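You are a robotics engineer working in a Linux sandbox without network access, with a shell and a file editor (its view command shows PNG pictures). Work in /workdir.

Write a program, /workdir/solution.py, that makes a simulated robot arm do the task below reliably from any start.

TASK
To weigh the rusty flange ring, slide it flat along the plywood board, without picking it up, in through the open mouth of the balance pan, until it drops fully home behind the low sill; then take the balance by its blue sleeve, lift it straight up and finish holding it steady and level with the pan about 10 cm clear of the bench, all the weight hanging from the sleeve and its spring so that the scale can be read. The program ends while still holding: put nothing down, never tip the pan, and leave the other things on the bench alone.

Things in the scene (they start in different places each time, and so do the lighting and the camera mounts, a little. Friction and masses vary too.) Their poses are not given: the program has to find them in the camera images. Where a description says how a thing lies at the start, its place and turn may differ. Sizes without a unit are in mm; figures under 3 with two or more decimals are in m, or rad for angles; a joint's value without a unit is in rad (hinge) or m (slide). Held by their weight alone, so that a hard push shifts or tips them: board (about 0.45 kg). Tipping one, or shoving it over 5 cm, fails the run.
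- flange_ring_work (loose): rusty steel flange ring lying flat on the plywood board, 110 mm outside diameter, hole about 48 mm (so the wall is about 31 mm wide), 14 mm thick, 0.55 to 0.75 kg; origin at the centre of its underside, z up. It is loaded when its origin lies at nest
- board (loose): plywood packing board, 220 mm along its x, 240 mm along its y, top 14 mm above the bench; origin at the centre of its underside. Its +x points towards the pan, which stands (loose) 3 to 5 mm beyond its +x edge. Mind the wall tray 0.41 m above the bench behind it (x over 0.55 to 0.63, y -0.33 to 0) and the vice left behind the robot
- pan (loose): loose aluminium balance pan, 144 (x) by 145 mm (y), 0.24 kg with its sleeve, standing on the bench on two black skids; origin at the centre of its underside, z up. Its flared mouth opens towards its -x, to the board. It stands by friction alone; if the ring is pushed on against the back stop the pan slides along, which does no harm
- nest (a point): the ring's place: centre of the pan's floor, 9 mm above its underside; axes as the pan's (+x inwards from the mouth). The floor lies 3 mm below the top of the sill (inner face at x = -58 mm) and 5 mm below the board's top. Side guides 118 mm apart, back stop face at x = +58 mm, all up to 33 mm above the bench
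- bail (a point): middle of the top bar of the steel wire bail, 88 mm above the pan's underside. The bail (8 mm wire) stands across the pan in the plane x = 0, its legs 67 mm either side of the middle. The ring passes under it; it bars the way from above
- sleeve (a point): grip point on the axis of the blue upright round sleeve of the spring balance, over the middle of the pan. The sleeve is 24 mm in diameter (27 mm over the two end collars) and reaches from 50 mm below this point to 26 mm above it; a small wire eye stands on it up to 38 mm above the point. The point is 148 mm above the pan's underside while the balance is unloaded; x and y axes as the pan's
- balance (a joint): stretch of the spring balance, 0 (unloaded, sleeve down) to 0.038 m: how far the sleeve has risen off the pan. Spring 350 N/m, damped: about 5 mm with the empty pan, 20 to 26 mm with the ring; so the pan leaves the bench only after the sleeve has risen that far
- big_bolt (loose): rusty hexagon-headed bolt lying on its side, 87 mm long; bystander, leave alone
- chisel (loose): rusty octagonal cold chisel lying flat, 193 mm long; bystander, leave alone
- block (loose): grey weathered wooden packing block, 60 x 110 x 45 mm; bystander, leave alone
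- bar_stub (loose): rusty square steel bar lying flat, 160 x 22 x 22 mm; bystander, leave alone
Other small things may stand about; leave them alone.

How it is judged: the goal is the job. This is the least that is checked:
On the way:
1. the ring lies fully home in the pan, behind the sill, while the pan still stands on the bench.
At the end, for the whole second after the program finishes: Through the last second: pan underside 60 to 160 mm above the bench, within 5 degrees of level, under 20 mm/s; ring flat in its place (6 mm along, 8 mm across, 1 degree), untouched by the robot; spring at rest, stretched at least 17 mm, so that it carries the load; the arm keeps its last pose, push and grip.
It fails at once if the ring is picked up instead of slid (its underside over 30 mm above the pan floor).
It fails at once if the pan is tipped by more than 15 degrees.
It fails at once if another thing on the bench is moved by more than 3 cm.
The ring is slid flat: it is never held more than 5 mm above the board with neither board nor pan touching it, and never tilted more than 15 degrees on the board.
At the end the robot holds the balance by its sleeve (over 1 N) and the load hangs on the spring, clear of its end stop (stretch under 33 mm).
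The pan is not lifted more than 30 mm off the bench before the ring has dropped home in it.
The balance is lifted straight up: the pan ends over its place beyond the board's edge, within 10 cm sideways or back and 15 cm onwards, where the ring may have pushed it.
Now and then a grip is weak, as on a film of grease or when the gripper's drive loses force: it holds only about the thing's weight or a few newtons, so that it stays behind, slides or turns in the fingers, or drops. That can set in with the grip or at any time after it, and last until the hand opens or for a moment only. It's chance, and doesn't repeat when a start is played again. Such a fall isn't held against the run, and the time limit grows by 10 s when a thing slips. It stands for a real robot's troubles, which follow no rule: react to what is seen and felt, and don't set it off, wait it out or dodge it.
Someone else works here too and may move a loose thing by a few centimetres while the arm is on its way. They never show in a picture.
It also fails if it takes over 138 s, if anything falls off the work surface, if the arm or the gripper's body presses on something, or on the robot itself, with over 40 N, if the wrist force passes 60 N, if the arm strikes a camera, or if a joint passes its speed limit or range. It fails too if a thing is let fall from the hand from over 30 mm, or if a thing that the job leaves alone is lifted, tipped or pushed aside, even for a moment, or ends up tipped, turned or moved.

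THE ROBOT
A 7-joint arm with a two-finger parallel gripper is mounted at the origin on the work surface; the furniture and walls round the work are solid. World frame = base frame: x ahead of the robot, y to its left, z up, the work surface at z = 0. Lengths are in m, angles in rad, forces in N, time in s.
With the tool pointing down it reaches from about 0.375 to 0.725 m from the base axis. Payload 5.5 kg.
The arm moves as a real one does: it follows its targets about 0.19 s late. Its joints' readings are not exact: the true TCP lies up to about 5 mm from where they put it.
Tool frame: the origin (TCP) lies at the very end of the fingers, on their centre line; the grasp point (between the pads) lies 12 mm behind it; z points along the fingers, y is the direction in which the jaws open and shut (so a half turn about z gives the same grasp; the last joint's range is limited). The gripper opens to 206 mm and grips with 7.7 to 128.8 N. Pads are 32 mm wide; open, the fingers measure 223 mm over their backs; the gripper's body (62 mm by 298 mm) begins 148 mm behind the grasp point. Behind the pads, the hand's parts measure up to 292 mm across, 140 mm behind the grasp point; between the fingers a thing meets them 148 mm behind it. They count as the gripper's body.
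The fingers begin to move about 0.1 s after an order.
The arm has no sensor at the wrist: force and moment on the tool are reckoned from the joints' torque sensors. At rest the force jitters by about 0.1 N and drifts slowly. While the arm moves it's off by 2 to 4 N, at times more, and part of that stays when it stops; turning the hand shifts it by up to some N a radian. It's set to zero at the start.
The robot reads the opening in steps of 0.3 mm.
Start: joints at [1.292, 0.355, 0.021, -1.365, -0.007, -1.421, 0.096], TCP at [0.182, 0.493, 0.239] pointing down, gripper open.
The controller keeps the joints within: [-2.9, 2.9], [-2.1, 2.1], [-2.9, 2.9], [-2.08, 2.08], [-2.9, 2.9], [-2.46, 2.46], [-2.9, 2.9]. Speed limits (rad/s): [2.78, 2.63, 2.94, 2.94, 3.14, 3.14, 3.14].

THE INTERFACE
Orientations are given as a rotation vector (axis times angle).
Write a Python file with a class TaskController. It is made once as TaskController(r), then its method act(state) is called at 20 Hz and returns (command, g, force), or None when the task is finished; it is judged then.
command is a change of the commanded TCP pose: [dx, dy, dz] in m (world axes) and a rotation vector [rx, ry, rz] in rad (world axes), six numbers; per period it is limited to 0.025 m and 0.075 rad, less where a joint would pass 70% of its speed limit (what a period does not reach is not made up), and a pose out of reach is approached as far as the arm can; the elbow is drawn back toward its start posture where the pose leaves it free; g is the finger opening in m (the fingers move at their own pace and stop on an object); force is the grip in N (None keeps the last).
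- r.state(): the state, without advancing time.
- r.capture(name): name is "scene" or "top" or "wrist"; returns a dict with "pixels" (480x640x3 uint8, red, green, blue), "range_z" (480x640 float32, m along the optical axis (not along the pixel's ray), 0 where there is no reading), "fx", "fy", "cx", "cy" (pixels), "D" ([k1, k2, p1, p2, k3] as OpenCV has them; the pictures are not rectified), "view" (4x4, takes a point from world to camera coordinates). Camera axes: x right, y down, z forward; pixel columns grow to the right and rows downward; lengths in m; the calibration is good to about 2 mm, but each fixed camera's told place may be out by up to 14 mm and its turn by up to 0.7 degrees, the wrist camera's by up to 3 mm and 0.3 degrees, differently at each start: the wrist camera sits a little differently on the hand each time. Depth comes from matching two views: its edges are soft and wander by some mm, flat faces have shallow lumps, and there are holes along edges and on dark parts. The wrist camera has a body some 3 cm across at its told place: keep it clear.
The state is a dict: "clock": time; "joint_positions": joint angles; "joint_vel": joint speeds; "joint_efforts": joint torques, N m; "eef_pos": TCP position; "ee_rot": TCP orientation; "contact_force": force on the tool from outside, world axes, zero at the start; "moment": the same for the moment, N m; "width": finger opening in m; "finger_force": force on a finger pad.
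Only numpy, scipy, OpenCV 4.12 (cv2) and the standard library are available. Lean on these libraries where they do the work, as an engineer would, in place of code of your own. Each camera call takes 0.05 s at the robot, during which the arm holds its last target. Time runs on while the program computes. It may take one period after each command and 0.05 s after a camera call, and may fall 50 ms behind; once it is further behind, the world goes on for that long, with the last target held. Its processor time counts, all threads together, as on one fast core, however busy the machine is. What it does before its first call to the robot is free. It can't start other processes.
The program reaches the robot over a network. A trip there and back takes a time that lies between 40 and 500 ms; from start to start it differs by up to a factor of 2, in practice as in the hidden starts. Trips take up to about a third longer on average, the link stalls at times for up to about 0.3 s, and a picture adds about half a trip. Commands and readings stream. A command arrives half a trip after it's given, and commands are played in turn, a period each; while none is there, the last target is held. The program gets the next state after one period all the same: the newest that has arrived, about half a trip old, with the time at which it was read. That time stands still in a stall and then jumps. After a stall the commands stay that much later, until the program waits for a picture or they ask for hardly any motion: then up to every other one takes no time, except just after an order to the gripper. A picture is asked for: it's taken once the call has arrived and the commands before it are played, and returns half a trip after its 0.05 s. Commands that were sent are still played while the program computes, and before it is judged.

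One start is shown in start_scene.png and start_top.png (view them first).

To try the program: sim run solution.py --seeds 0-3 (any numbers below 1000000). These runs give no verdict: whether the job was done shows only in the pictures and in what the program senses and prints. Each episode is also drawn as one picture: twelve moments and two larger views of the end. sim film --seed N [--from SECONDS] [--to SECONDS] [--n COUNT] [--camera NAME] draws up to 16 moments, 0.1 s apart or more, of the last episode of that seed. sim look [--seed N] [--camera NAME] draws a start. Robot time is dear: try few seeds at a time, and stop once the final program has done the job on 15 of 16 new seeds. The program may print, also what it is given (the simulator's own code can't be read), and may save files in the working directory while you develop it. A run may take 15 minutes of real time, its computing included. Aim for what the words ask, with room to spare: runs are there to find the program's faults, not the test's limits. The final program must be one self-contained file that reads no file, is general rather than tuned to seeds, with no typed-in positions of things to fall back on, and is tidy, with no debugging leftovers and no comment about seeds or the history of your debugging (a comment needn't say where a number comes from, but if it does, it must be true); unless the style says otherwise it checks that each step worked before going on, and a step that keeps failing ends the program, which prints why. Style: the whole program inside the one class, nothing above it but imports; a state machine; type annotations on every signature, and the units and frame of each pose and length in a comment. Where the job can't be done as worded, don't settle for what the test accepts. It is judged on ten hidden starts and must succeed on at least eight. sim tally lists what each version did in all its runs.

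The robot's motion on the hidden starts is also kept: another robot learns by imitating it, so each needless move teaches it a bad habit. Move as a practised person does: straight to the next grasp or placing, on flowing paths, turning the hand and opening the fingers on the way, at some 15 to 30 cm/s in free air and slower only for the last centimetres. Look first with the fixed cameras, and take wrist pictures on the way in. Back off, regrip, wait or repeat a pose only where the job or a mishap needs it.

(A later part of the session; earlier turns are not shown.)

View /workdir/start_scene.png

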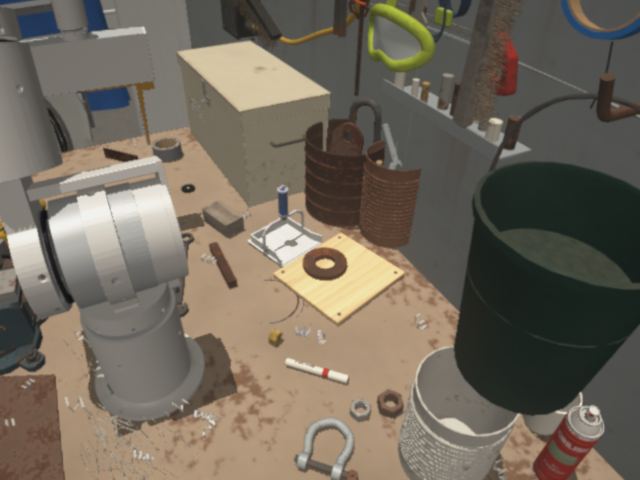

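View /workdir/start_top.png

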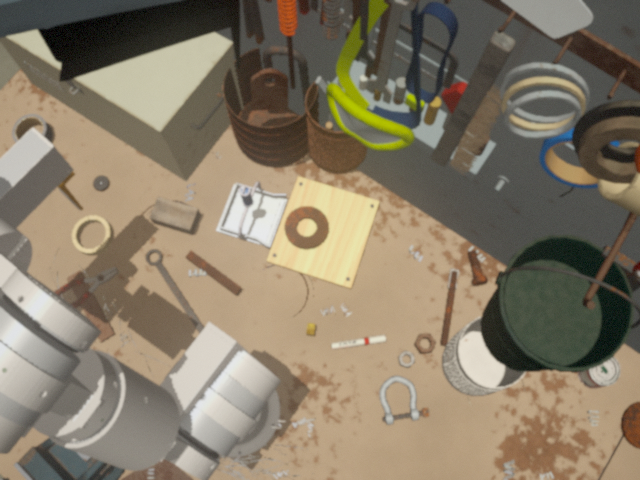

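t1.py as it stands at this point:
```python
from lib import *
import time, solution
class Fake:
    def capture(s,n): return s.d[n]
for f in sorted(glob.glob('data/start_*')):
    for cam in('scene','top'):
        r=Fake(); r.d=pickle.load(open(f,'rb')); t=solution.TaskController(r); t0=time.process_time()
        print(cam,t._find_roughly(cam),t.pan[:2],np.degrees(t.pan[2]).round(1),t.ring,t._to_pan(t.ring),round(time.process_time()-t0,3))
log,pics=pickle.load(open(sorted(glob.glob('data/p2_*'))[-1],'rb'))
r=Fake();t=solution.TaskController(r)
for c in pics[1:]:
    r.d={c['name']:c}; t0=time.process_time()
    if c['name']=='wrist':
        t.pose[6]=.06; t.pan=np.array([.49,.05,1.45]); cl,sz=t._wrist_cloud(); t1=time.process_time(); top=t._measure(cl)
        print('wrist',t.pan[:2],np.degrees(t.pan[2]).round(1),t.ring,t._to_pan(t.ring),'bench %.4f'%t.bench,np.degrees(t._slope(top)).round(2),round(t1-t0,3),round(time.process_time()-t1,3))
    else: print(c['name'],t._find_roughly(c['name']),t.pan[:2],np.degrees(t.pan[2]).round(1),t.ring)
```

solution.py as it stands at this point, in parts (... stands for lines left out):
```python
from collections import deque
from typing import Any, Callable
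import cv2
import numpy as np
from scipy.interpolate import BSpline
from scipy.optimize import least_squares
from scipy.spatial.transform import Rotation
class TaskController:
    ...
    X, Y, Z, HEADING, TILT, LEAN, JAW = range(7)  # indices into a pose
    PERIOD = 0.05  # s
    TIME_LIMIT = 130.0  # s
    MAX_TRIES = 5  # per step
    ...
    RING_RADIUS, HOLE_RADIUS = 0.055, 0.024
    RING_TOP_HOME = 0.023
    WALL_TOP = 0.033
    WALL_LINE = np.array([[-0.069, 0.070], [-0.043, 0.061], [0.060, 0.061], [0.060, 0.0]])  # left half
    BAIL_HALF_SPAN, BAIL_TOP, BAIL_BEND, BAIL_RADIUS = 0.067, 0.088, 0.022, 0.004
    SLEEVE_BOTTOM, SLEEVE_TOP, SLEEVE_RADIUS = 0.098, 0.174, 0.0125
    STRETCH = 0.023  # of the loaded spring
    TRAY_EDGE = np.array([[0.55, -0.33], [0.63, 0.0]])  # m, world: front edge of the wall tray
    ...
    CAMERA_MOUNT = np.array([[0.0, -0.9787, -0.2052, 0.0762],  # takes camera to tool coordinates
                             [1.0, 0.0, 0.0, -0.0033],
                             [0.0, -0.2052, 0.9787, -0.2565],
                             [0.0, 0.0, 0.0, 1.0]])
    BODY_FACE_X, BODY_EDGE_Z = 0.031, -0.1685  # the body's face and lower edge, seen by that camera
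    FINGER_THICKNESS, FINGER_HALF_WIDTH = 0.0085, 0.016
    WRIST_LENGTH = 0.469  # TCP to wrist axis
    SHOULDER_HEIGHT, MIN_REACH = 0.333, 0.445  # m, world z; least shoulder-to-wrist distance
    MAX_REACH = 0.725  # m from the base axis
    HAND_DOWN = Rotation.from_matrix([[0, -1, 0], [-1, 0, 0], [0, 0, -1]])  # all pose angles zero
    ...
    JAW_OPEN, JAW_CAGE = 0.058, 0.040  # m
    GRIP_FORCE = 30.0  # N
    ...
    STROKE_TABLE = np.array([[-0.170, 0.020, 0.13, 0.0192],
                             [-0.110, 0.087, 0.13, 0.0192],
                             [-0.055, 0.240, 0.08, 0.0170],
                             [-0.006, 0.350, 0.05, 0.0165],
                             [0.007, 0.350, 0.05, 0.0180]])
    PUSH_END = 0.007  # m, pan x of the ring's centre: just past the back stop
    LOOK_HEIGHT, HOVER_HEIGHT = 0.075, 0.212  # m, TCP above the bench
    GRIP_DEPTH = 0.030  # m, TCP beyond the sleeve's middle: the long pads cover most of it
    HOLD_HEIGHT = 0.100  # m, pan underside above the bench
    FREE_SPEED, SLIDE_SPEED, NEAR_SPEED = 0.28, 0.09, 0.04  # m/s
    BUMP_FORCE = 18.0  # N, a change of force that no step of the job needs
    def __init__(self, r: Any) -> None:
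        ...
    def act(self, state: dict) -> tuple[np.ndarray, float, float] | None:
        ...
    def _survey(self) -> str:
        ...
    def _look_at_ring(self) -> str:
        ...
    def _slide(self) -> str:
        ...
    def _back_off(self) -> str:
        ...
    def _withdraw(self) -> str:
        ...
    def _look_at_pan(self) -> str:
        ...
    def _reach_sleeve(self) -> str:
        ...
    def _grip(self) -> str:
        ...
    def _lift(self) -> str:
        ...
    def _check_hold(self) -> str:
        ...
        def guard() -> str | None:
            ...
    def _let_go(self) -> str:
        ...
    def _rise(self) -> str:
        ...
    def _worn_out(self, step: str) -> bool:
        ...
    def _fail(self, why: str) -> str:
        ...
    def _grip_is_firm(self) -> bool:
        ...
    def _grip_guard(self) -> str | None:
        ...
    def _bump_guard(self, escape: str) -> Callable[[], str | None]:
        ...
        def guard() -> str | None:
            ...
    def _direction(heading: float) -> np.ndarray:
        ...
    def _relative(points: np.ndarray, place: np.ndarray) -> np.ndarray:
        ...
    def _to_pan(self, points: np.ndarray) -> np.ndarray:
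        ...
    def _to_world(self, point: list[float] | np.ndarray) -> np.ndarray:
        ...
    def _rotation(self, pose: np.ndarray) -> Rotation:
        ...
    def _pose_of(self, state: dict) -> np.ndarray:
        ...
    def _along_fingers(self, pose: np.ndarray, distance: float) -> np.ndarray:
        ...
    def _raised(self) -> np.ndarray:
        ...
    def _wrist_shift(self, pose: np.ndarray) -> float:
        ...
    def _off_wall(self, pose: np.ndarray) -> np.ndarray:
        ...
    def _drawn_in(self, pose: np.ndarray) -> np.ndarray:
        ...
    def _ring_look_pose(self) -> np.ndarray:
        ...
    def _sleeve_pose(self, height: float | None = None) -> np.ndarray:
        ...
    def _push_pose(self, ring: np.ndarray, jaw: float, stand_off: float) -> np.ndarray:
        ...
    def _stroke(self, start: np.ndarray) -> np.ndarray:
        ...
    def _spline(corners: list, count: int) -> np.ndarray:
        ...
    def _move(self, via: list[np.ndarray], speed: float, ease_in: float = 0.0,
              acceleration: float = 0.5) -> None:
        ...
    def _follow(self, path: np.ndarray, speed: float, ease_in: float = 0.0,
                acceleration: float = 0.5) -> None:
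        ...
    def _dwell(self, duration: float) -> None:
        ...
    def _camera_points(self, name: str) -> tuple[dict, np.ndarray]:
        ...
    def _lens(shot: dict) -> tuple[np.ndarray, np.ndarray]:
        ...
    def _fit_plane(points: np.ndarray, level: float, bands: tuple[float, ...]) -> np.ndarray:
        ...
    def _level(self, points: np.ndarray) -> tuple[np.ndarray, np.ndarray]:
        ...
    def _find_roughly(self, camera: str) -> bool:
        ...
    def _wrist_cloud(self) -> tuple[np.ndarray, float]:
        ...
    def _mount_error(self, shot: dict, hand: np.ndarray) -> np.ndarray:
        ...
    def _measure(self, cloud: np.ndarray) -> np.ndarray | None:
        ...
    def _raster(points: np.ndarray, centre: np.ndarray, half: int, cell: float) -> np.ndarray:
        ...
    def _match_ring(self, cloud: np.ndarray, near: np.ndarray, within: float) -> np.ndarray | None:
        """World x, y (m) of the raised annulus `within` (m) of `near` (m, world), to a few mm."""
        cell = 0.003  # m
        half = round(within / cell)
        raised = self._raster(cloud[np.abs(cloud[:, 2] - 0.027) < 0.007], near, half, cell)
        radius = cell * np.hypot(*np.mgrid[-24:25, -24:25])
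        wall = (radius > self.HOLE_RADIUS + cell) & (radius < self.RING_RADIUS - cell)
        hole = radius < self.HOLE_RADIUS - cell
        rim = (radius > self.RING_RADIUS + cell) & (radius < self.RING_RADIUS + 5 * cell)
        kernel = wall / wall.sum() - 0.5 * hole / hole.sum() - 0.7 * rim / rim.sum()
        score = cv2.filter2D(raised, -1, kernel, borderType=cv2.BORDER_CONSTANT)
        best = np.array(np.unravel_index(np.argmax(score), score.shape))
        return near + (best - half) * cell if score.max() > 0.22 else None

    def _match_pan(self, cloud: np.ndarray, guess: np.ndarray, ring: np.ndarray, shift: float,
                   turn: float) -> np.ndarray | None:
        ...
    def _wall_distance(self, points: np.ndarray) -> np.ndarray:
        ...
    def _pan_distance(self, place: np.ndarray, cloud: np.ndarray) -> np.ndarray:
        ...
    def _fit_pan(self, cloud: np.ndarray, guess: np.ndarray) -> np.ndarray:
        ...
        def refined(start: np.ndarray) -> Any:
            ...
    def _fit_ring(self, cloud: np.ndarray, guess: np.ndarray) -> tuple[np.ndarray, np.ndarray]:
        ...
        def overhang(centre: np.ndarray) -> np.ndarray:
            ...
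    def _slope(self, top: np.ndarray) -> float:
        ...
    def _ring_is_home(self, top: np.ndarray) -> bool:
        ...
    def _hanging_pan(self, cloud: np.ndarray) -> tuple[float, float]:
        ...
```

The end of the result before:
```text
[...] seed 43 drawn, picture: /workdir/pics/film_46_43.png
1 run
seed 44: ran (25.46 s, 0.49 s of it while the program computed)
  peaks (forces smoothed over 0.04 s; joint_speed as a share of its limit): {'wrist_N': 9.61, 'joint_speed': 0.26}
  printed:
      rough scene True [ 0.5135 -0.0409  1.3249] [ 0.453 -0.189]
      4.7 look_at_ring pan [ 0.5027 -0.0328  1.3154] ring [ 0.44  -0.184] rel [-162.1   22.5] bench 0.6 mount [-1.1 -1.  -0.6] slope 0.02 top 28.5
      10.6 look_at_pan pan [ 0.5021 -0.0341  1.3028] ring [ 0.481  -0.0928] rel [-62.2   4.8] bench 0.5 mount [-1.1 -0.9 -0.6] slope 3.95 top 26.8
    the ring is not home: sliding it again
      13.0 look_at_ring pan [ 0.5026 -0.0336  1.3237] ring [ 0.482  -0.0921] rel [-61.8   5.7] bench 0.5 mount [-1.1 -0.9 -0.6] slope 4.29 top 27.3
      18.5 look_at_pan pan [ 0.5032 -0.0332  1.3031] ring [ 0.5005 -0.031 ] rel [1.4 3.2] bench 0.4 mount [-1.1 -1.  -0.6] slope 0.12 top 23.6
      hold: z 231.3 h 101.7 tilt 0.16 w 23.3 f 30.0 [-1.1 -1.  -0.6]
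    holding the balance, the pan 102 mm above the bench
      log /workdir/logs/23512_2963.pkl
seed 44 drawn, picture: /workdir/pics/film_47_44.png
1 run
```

```bash
cd /workdir; sed -i 's/score.max() > 0.22 else/score.max() > 0.3 else/' solution.py; OMP_NUM_THREADS=1 python3 t1.py | head -12 | cut -c1-12 | tr '\n' ' '; awk 'length>112' solution.py; sed -n '1,62p;292,440p' solution.py; sim run solution.py --seeds 100-103
```

```text
scene True [ top True [0. scene True [ top True [ 0 scene True [ top True [0. scene True [ top True [0. scene True [ top True [0. scene True [ top True [0. from collections import deque
from typing import Any, Callable

import cv2
import numpy as np
from scipy.interpolate import BSpline
from scipy.optimize import least_squares
from scipy.spatial.transform import Rotation


class TaskController:
    """Slides the flange ring into the balance pan, then lifts the balance by its sleeve.

    The jaws lie along the pan's axis, so the long gripper body stays parallel to the wall. One
    finger goes behind the ring and one into its hole, which cages the ring without gripping it.
    Once the ring is on the centre line the hand tips back: the front finger and the body clear
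    the bail and the sleeve while the rear pad pushes the ring home.

    Lengths are in m, angles in rad, forces in N, times in s. Frames:
      world  the robot's base frame, z up
      pan    origin under the pan's centre, +x inwards from the mouth, z up
      tool   origin at the TCP, z along the fingers, y along the jaws, +x towards the camera
    A "place" is [x, y (m, world), heading of the pan's +x (rad, about world z)].
    A "pose" is [x, y, z (TCP, m, world), heading of the jaw axis (rad, about world z), tilt of the
    hand back from that heading (rad), lean of the hand to the left of it (rad), jaw opening (m)].
    A "cloud" is N x [x, y (m, world), height above the bench (m)].

    Each state is a method: it senses, queues a motion and returns the next state's name.
    """

    X, Y, Z, HEADING, TILT, LEAN, JAW = range(7)  # indices into a pose
    PERIOD = 0.05  # s
    TIME_LIMIT = 130.0  # s
    MAX_TRIES = 5  # per step

    # The things: m, pan frame; heights are above the bench.
    RING_RADIUS, HOLE_RADIUS = 0.055, 0.024
    RING_TOP_HOME = 0.023
    WALL_TOP = 0.033
    WALL_LINE = np.array([[-0.069, 0.070], [-0.043, 0.061], [0.060, 0.061], [0.060, 0.0]])  # left half
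    BAIL_HALF_SPAN, BAIL_TOP, BAIL_BEND, BAIL_RADIUS = 0.067, 0.088, 0.022, 0.004
    SLEEVE_BOTTOM, SLEEVE_TOP, SLEEVE_RADIUS = 0.098, 0.174, 0.0125
    STRETCH = 0.023  # of the loaded spring
    TRAY_EDGE = np.array([[0.55, -0.33], [0.63, 0.0]])  # m, world: front edge of the wall tray

    # The robot: m, tool frame unless noted.
    CAMERA_MOUNT = np.array([[0.0, -0.9787, -0.2052, 0.0762],  # takes camera to tool coordinates
                             [1.0, 0.0, 0.0, -0.0033],
                             [0.0, -0.2052, 0.9787, -0.2565],
                             [0.0, 0.0, 0.0, 1.0]])
    BODY_FACE_X, BODY_EDGE_Z = 0.031, -0.1685  # the body's face and lower edge, seen by that camera
    FINGER_THICKNESS, FINGER_HALF_WIDTH = 0.0085, 0.016
    WRIST_LENGTH = 0.469  # TCP to wrist axis
    SHOULDER_HEIGHT, MIN_REACH = 0.333, 0.445  # m, world z; least shoulder-to-wrist distance
    MAX_REACH = 0.725  # m from the base axis
    HAND_DOWN = Rotation.from_matrix([[0, -1, 0], [-1, 0, 0], [0, 0, -1]])  # all pose angles zero

    # The motions.
    JAW_OPEN, JAW_CAGE = 0.058, 0.040  # m
    GRIP_FORCE = 30.0  # N
    # Along the slide, by the pan x (m) of the ring's centre: the hand's tilt back (rad), its greatest
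    # lean (rad), and the height above the bench (m) of the lowest fingertip edge. That edge rides
        return None if self._grip_is_firm() else "check_hold"

    def _bump_guard(self, escape: str) -> Callable[[], str | None]:
        """A guard that names the state `escape` if the hand runs into something."""
        rest = np.array(self.robot.state()["contact_force"])  # N, world

        def guard() -> str | None:
            if np.linalg.norm(self.reading["contact_force"] - rest) < self.BUMP_FORCE:
                return None
            print("the hand has run into something: stopping")
            return escape
        return guard

    # ---------------------------------------------------------------- poses

    @staticmethod
    def _direction(heading: float) -> np.ndarray:
        return np.array([np.cos(heading), np.sin(heading)])

    @staticmethod
    def _relative(points: np.ndarray, place: np.ndarray) -> np.ndarray:
        """World x, y (m) of one or many points, in the frame of a pan at `place`."""
        cos, sin = np.cos(place[2]), np.sin(place[2])
        return (points - place[:2]) @ np.array([[cos, -sin], [sin, cos]])

    def _to_pan(self, points: np.ndarray) -> np.ndarray:
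        return self._relative(points, self.pan)

    def _to_world(self, point: list[float] | np.ndarray) -> np.ndarray:
        """Pan x, y (m) to world x, y (m)."""
        ahead, left = self._direction(self.pan[2]), self._direction(self.pan[2] + np.pi / 2)
        return self.pan[:2] + point[0] * ahead + point[1] * left

    def _rotation(self, pose: np.ndarray) -> Rotation:
        """The tool's orientation in the world."""
        angles = [pose[self.HEADING], -pose[self.LEAN], -pose[self.TILT]]
        return Rotation.from_euler("ZXY", angles) * self.HAND_DOWN

    def _pose_of(self, state: dict) -> np.ndarray:
        turn = Rotation.from_rotvec(state["ee_rot"]) * self.HAND_DOWN.inv()
        heading, lean, tilt = turn.as_euler("ZXY")
        return np.r_[state["eef_pos"], heading, -tilt, -lean, state["width"]]

    def _along_fingers(self, pose: np.ndarray, distance: float) -> np.ndarray:
        """`pose` shifted by `distance` (m) along tool z."""
        return np.r_[pose[:3] + self._rotation(pose).apply([0, 0, distance]), pose[3:]]

    def _raised(self) -> np.ndarray:
        """The present pose, but no lower than the height that clears the sleeve."""
        pose = self.pose.copy()
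        pose[self.Z] = max(pose[self.Z], self.bench + self.HOVER_HEIGHT)
        return pose

    def _wrist_shift(self, pose: np.ndarray) -> float:
        """How far (m) the wrist of a hand without lean should come in towards the robot.

        The wrist keeps off the tray, and further off the tools that hang above it, but it never
        comes nearer to the shoulder than the elbow can fold: then the shift is negative.
        """
        upright = pose.copy()
        upright[self.LEAN] = 0.0
        wrist = self._along_fingers(upright, -self.WRIST_LENGTH)[:3]  # m, world
        edge = self.TRAY_EDGE[1] - self.TRAY_EDGE[0]
        gap = (wrist[:2] - self.TRAY_EDGE[0]) @ np.array([-edge[1], edge[0]]) / np.linalg.norm(edge)
        wanted = np.interp(wrist[2], [0.48, 0.53], [0.165, 0.195])  # m, more room higher up
        least = np.sqrt(max(self.MIN_REACH ** 2 - (wrist[2] - self.SHOULDER_HEIGHT) ** 2, 0.0))
        return float(min(max(wanted - gap, 0.0), np.linalg.norm(wrist[:2]) - least))

    def _off_wall(self, pose: np.ndarray) -> np.ndarray:
        """`pose` with the lean that gives the wrist its room."""
        leaning = pose.copy()
        leaning[self.LEAN] = np.clip(self._wrist_shift(pose) / self.WRIST_LENGTH, -0.12, 0.25)
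        return leaning

    def _drawn_in(self, pose: np.ndarray) -> np.ndarray:
        """A free-air `pose` with room for the wrist, made partly by bringing the whole hand in."""
        shift = np.clip(0.6 * self._wrist_shift(pose), 0.0, 0.05)  # m
        return self._off_wall(np.r_[pose[:2] + shift * self._direction(self.pan[2] + np.pi / 2), pose[2:]])

    def _ring_look_pose(self) -> np.ndarray:
        """Above the ring and to the robot's side of it, where the camera also sees the whole pan."""
        x, y = self._to_pan(self.ring)  # m, pan frame
        spot = self._to_world([np.clip(x - 0.02, -0.20, -0.13), max(0.7 * y, 0.0)])
        return self._drawn_in(np.r_[spot, self.bench + self.LOOK_HEIGHT, self.pan[2], 0.07, 0, self.JAW_OPEN])

    def _sleeve_pose(self, height: float | None = None) -> np.ndarray:
        """The pose that grips the sleeve or, with `height` (m above the bench), hovers over it."""
        middle = self.bench + (self.SLEEVE_BOTTOM + self.SLEEVE_TOP) / 2  # m, world z
        # The sleeve is round, so the long body can lie square to the arm, clear of what stands behind.
        heading = np.pi / 2 + 1.2 * np.arctan2(self.pan[1], self.pan[0])
        pose = self._off_wall(np.r_[self.pan[:2], middle - self.GRIP_DEPTH, heading, 0, 0, self.JAW_OPEN])
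        pose[self.Z] = middle
        pose = self._along_fingers(pose, self.GRIP_DEPTH)
        if height is not None:
            pose[self.Z] = self.bench + height
        return pose

    def _push_pose(self, ring: np.ndarray, jaw: float, stand_off: float) -> np.ndarray:
        """The pose whose rear pad stands `stand_off` (m) behind a ring at `ring` (m, pan frame)."""
        key, *columns = self.STROKE_TABLE.T
        tilt, lean, tip = (np.interp(ring[0] - stand_off, key, column) for column in columns)
        pad = self._to_world([ring[0] - self.RING_RADIUS - stand_off, ring[1]])  # m, world
        pose = np.r_[pad, self.bench + tip, self.pan[2], tilt, 0, jaw]
        pose[self.LEAN] = np.clip(self._off_wall(pose)[self.LEAN], -0.06, lean)
        pose[self.Z] += (self.FINGER_THICKNESS * np.sin(tilt)
                         + self.FINGER_HALF_WIDTH * abs(np.sin(pose[self.LEAN])))
        pose[:3] += self._rotation(pose).apply([0, -jaw / 2, 0])
        return pose

    def _stroke(self, start: np.ndarray) -> np.ndarray:
        """Poses that close the cage on a ring at `start` (m, pan frame) and slide it home."""
        line = -np.clip(0.8 * start[1], -0.0045, 0.0045)  # m, pan y: the ring trails in the cage
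        centred = max(-0.095, 0.7 * start[0])  # m, pan x from which the ring runs straight
        bend = min((start[0] + centred) / 2, max(start[0], -0.135))  # m, pan x: clears the flares
        curve = self._spline([start, [bend, line], [centred, line]], 40)
        straight = np.linspace(curve[-1], [self.PUSH_END, line], 30)[1:]
        path = np.vstack([curve, straight])  # m, pan frame
        run = np.r_[0.0, np.cumsum(np.linalg.norm(np.diff(path, axis=0), axis=1))]  # m along the path
        slack = np.interp(run, [0.0, 0.008], [1.0, 0.0])
        wide = np.interp(start[0], [-0.07, -0.03], [self.JAW_OPEN, self.JAW_CAGE])  # m: spares the bail
        return np.array([self._push_pose(ring, self.JAW_CAGE + share * (wide - self.JAW_CAGE), 0.008 * share)
                         for ring, share in zip(path, slack)])

    # ---------------------------------------------------------------- motion

    @staticmethod
    def _spline(corners: list, count: int) -> np.ndarray:
        """`count` points from the first corner to the last, rounding the corners between."""
        degree = min(2, len(corners) - 1)
        knots = np.r_[[0.0] * degree, np.linspace(0, 1, len(corners) - degree + 1), [1.0] * degree]
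        return BSpline(knots, np.array(corners), degree)(np.linspace(0, 1, count))

    def _move(self, via: list[np.ndarray], speed: float, ease_in: float = 0.0,
              acceleration: float = 0.5) -> None:
        """Queues a flowing path past the poses `via` to the last of them; timed as in `_follow`."""
        self._follow(self._spline([self.pose] + via, 200), speed, ease_in, acceleration)

    def _follow(self, path: np.ndarray, speed: float, ease_in: float = 0.0,
                acceleration: float = 0.5) -> None:
        """Queues the poses `path`, from rest to rest.

        It runs at up to `speed` (m/s) and `acceleration` (m/s^2), and the last `ease_in` (m) slowly.
        """
        change = np.diff(path, axis=0)
        steps = np.linalg.norm(np.c_[change[:, :3], 0.25 * change[:, 3:6]], axis=1) + 1e-7  # m
        run = np.r_[0.0, np.cumsum(steps)]
        fine = np.linspace(0.0, run[-1], 400)  # m along the path
        limit = np.where(run[-1] - fine < ease_in, self.NEAR_SPEED, speed)
        limit[[0, -1]] = 0.0
seed 100: ran (17.62 s, 0.07 s of it while the program computed)
  peaks (forces smoothed over 0.04 s; joint_speed as a share of its limit): {'wrist_N': 9.46, 'joint_speed': 0.21}
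  printed:
    holding the balance, the pan 102 mm above the bench
seed 101: ran (17.73 s, 0.12 s of it while the program computed)
  peaks (forces smoothed over 0.04 s; joint_speed as a share of its limit): {'wrist_N': 9.35, 'joint_speed': 0.2}
  printed:
    holding the balance, the pan 103 mm above the bench
seed 102: ran (18.27 s, 0.12 s of it while the program computed)
  peaks (forces smoothed over 0.04 s; joint_speed as a share of its limit): {'wrist_N': 10.29, 'joint_speed': 0.2}
  printed:
    holding the balance, the pan 100 mm above the bench
seed 103: ran (17.9 s, 0.13 s of it while the program computed)
  peaks (forces smoothed over 0.04 s; joint_speed as a share of its limit): {'wrist_N': 9.16, 'joint_speed': 0.22}
  printed:
    holding the balance, the pan 103 mm above the bench
seed 100 drawn, picture: /workdir/pics/film_51_100.png
seed 101 drawn, picture: /workdir/pics/film_51_101.png
seed 102 drawn, picture: /workdir/pics/film_51_102.png
seed 103 drawn, picture: /workdir/pics/film_51_103.png
4 run
```

View /workdir/pics/film_51_102.png

```bash
cd /workdir; sim run solution.py --seeds 104-109; sim run solution.py --seeds 110-115
```

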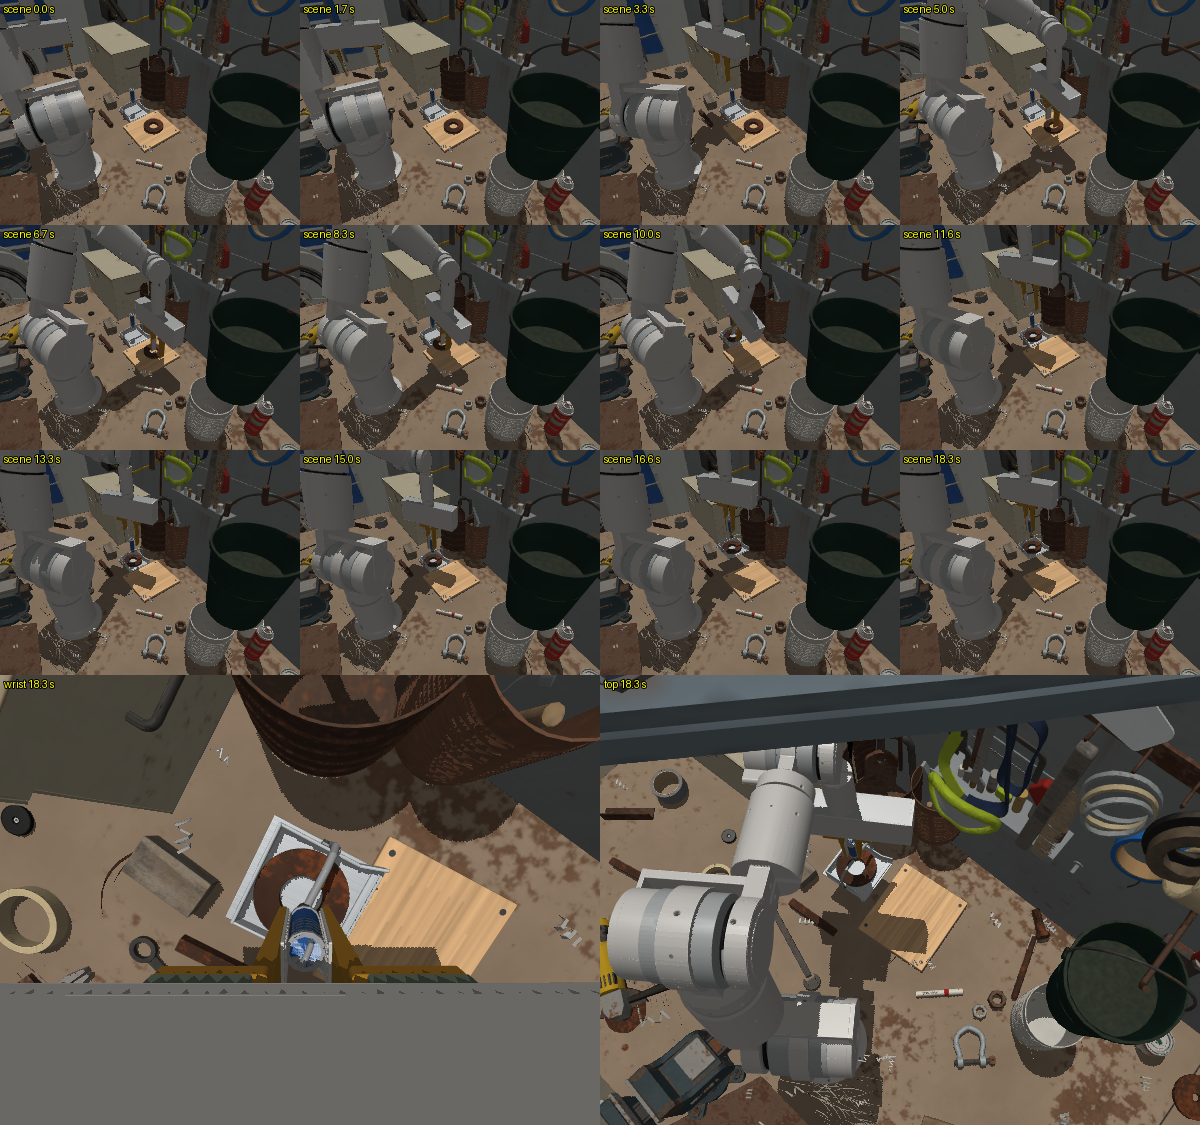

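```text
seed 104: ran (17.18 s, 0.12 s of it while the program computed)
  peaks (forces smoothed over 0.04 s; joint_speed as a share of its limit): {'wrist_N': 10.57, 'joint_speed': 0.2}
  printed:
    holding the balance, the pan 99 mm above the bench
seed 105: ran (18.05 s, 0.13 s of it while the program computed)
  peaks (forces smoothed over 0.04 s; joint_speed as a share of its limit): {'wrist_N': 9.95, 'joint_speed': 0.2}
  printed:
    holding the balance, the pan 101 mm above the bench
seed 106: ran (19.02 s, 0.13 s of it while the program computed)
  peaks (forces smoothed over 0.04 s; joint_speed as a share of its limit): {'wrist_N': 10.89, 'joint_speed': 0.27}
  printed:
    holding the balance, the pan 99 mm above the bench
seed 107: ran (19.36 s, 0.15 s of it while the program computed)
  peaks (forces smoothed over 0.04 s; joint_speed as a share of its limit): {'wrist_N': 10.97, 'joint_speed': 0.31}
  printed:
    holding the balance, the pan 98 mm above the bench
seed 108: ran (18.77 s, 0.06 s of it while the program computed)
  peaks (forces smoothed over 0.04 s; joint_speed as a share of its limit): {'wrist_N': 9.77, 'joint_speed': 0.23}
  printed:
    holding the balance, the pan 101 mm above the bench
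seed 109: ran (18.73 s, 0.07 s of it while the program computed)
  peaks (forces smoothed over 0.04 s; joint_speed as a share of its limit): {'wrist_N': 10.48, 'joint_speed': 0.34}
  printed:
    holding the balance, the pan 99 mm above the bench
seed 104 drawn, picture: /workdir/pics/film_57_104.png
seed 105 drawn, picture: /workdir/pics/film_57_105.png
seed 106 drawn, picture: /workdir/pics/film_57_106.png
seed 107 drawn, picture: /workdir/pics/film_57_107.png
seed 108 drawn, picture: /workdir/pics/film_57_108.png
seed 109 drawn, picture: /workdir/pics/film_57_109.png
6 run
seed 110: ran (18.44 s, 0.18 s of it while the program computed)
  peaks (forces smoothed over 0.04 s; joint_speed as a share of its limit): {'wrist_N': 10.82, 'joint_speed': 0.39}
  printed:
    holding the balance, the pan 99 mm above the bench
seed 111: ran (17.58 s, 0.07 s of it while the program computed)
  peaks (forces smoothed over 0.04 s; joint_speed as a share of its limit): {'wrist_N': 10.2, 'joint_speed': 0.19}
  printed:
    holding the balance, the pan 100 mm above the bench
seed 112: ran (17.12 s, 0.13 s of it while the program computed)
  peaks (forces smoothed over 0.04 s; joint_speed as a share of its limit): {'wrist_N': 10.62, 'joint_speed': 0.2}
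  printed:
    holding the balance, the pan 99 mm above the bench
seed 113: ran (17.16 s, 0.14 s of it while the program computed)
  peaks (forces smoothed over 0.04 s; joint_speed as a share of its limit): {'wrist_N': 11.68, 'joint_speed': 0.25}
  printed:
    holding the balance, the pan 100 mm above the bench
seed 114: ran (17.42 s, 0.07 s of it while the program computed)
  peaks (forces smoothed over 0.04 s; joint_speed as a share of its limit): {'wrist_N': 10.88, 'joint_speed': 0.2}
  printed:
    holding the balance, the pan 98 mm above the bench
seed 115: ran (18.06 s, 0.07 s of it while the program computed)
  peaks (forces smoothed over 0.04 s; joint_speed as a share of its limit): {'wrist_N': 11.16, 'joint_speed': 0.23}
  printed:
    holding the balance, the pan 97 mm above the bench
seed 110 drawn, picture: /workdir/pics/film_63_110.png
seed 111 drawn, picture: /workdir/pics/film_63_111.png
seed 112 drawn, picture: /workdir/pics/film_63_112.png
seed 113 drawn, picture: /workdir/pics/film_63_113.png
seed 114 drawn, picture: /workdir/pics/film_63_114.png
seed 115 drawn, picture: /workdir/pics/film_63_115.png
6 run
```

```bash
cd /workdir; cat > mont.py <<'E'
import cv2,glob,numpy as np
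T=[]
for s in range(100,116):
    im=cv2.imread(glob.glob(f'pics/film_*_{s}.png')[0])
    w=cv2.resize(im[760:1000,170:430],(240,220))
    a,b=[cv2.cvtColor(x,cv2.COLOR_BGR2GRAY)[70:190,85:215] for x in(im[:225,:300],im[450:675,900:1200])]
    o=cv2.resize(np.dstack([b,b,a]),(240,220),interpolation=cv2.INTER_CUBIC); cv2.putText(w,str(s),(3,16),0,.6,(0,255,255),2); T.append(np.hstack([w,o]))
cv2.imwrite('pics/final.png',np.vstack([np.hstack(T[i:i+4]) for i in range(0,16,4)]))
E
python3 mont.py; sim tally solution.py | tail -8; grep -n -i -e seed -e debug -e pickle -e 'open(' solution.py
```

View /workdir/pics/final.png

```text
version 8, logged.py: 6 runs, on seeds 2,10,15,20-21,23; peak wrist force 11 N, highest fall 0 mm, largest shift of a thing to be left alone 0 mm
version 9, mid.py: 2 runs, on seeds 16,20; peak wrist force 6 N, highest fall 0 mm, largest shift of a thing to be left alone 0 mm
version 10, logged.py: 6 runs, on seeds 20,25-26,28,30,34; peak wrist force 18 N, highest fall 0 mm, largest shift of a thing to be left alone 0 mm
version 11, m1.py: 2 runs, on seeds 40-41; peak wrist force 10 N, highest fall 84 mm, largest shift of a thing to be left alone 6 mm
version 12, m2.py: 1 runs, on seeds 42; peak wrist force 10 N, highest fall 2 mm, largest shift of a thing to be left alone 0 mm
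version 13, m1.py: 1 runs, on seeds 43; peak wrist force 11 N, highest fall 0 mm, largest shift of a thing to be left alone 0 mm
version 14, m2.py: 1 runs, on seeds 44; peak wrist force 10 N, highest fall 0 mm, largest shift of a thing to be left alone 0 mm
version 15, solution.py as it stands: 16 runs, on seeds 100-115; peak wrist force 12 N, highest fall 0 mm, largest shift of a thing to be left alone 0 mm
```

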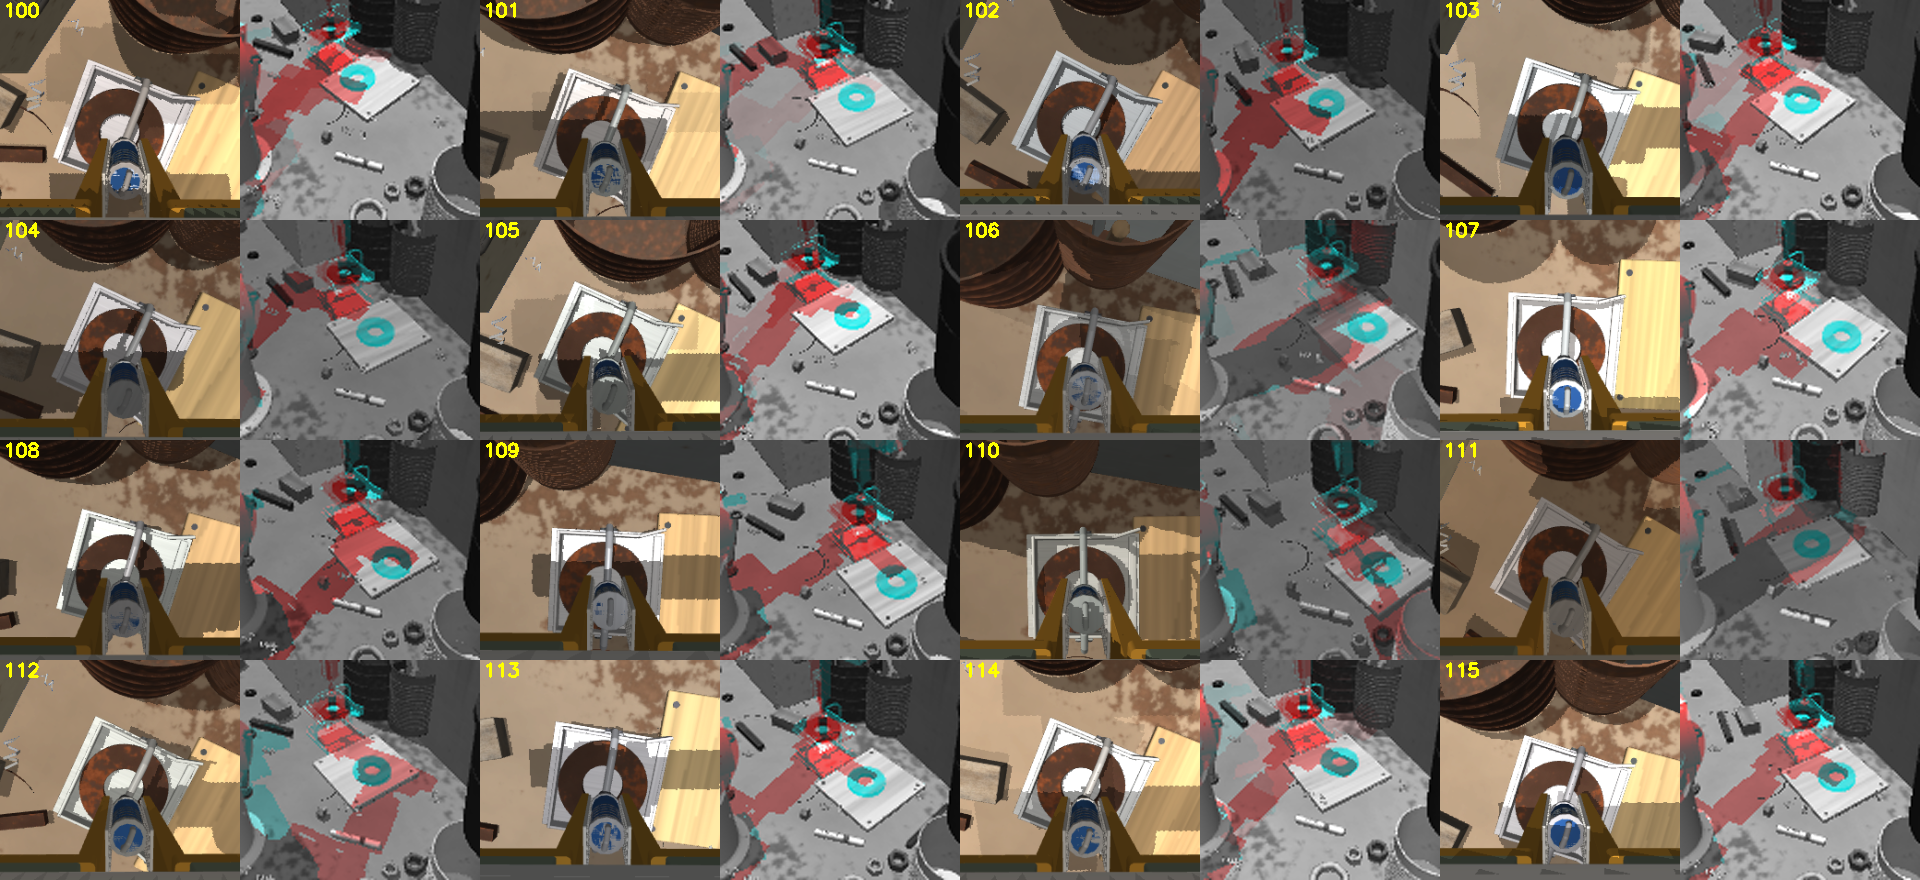

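```bash
cd /workdir; sim tally
```

```text
versions 1-3: 8 runs
version 4, touch.py: 3 runs, on seeds 1-3; peak wrist force 34 N, highest fall 0 mm, largest shift of a thing to be left alone 0 mm
version 5, logged.py: 5 runs, on seeds 1-5; peak wrist force 11 N, highest fall 2 mm, largest shift of a thing to be left alone 0 mm
version 6, logged.py: 6 runs, on seeds 10-15; peak wrist force 22 N, highest fall 0 mm, largest shift of a thing to be left alone 76 mm
version 7, logged.py: 6 runs, on seeds 14-19; peak wrist force 14 N, highest fall 0 mm, largest shift of a thing to be left alone 0 mm
version 8, logged.py: 6 runs, on seeds 2,10,15,20-21,23; peak wrist force 11 N, highest fall 0 mm, largest shift of a thing to be left alone 0 mm
version 9, mid.py: 2 runs, on seeds 16,20; peak wrist force 6 N, highest fall 0 mm, largest shift of a thing to be left alone 0 mm
version 10, logged.py: 6 runs, on seeds 20,25-26,28,30,34; peak wrist force 18 N, highest fall 0 mm, largest shift of a thing to be left alone 0 mm
version 11, m1.py: 2 runs, on seeds 40-41; peak wrist force 10 N, highest fall 84 mm, largest shift of a thing to be left alone 6 mm
version 12, m2.py: 1 runs, on seeds 42; peak wrist force 10 N, highest fall 2 mm, largest shift of a thing to be left alone 0 mm
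version 13, m1.py: 1 runs, on seeds 43; peak wrist force 11 N, highest fall 0 mm, largest shift of a thing to be left alone 0 mm
version 14, m2.py: 1 runs, on seeds 44; peak wrist force 10 N, highest fall 0 mm, largest shift of a thing to be left alone 0 mm
version 15, solution.py as it stands: 16 runs, on seeds 100-115; peak wrist force 12 N, highest fall 0 mm, largest shift of a thing to be left alone 0 mm
```

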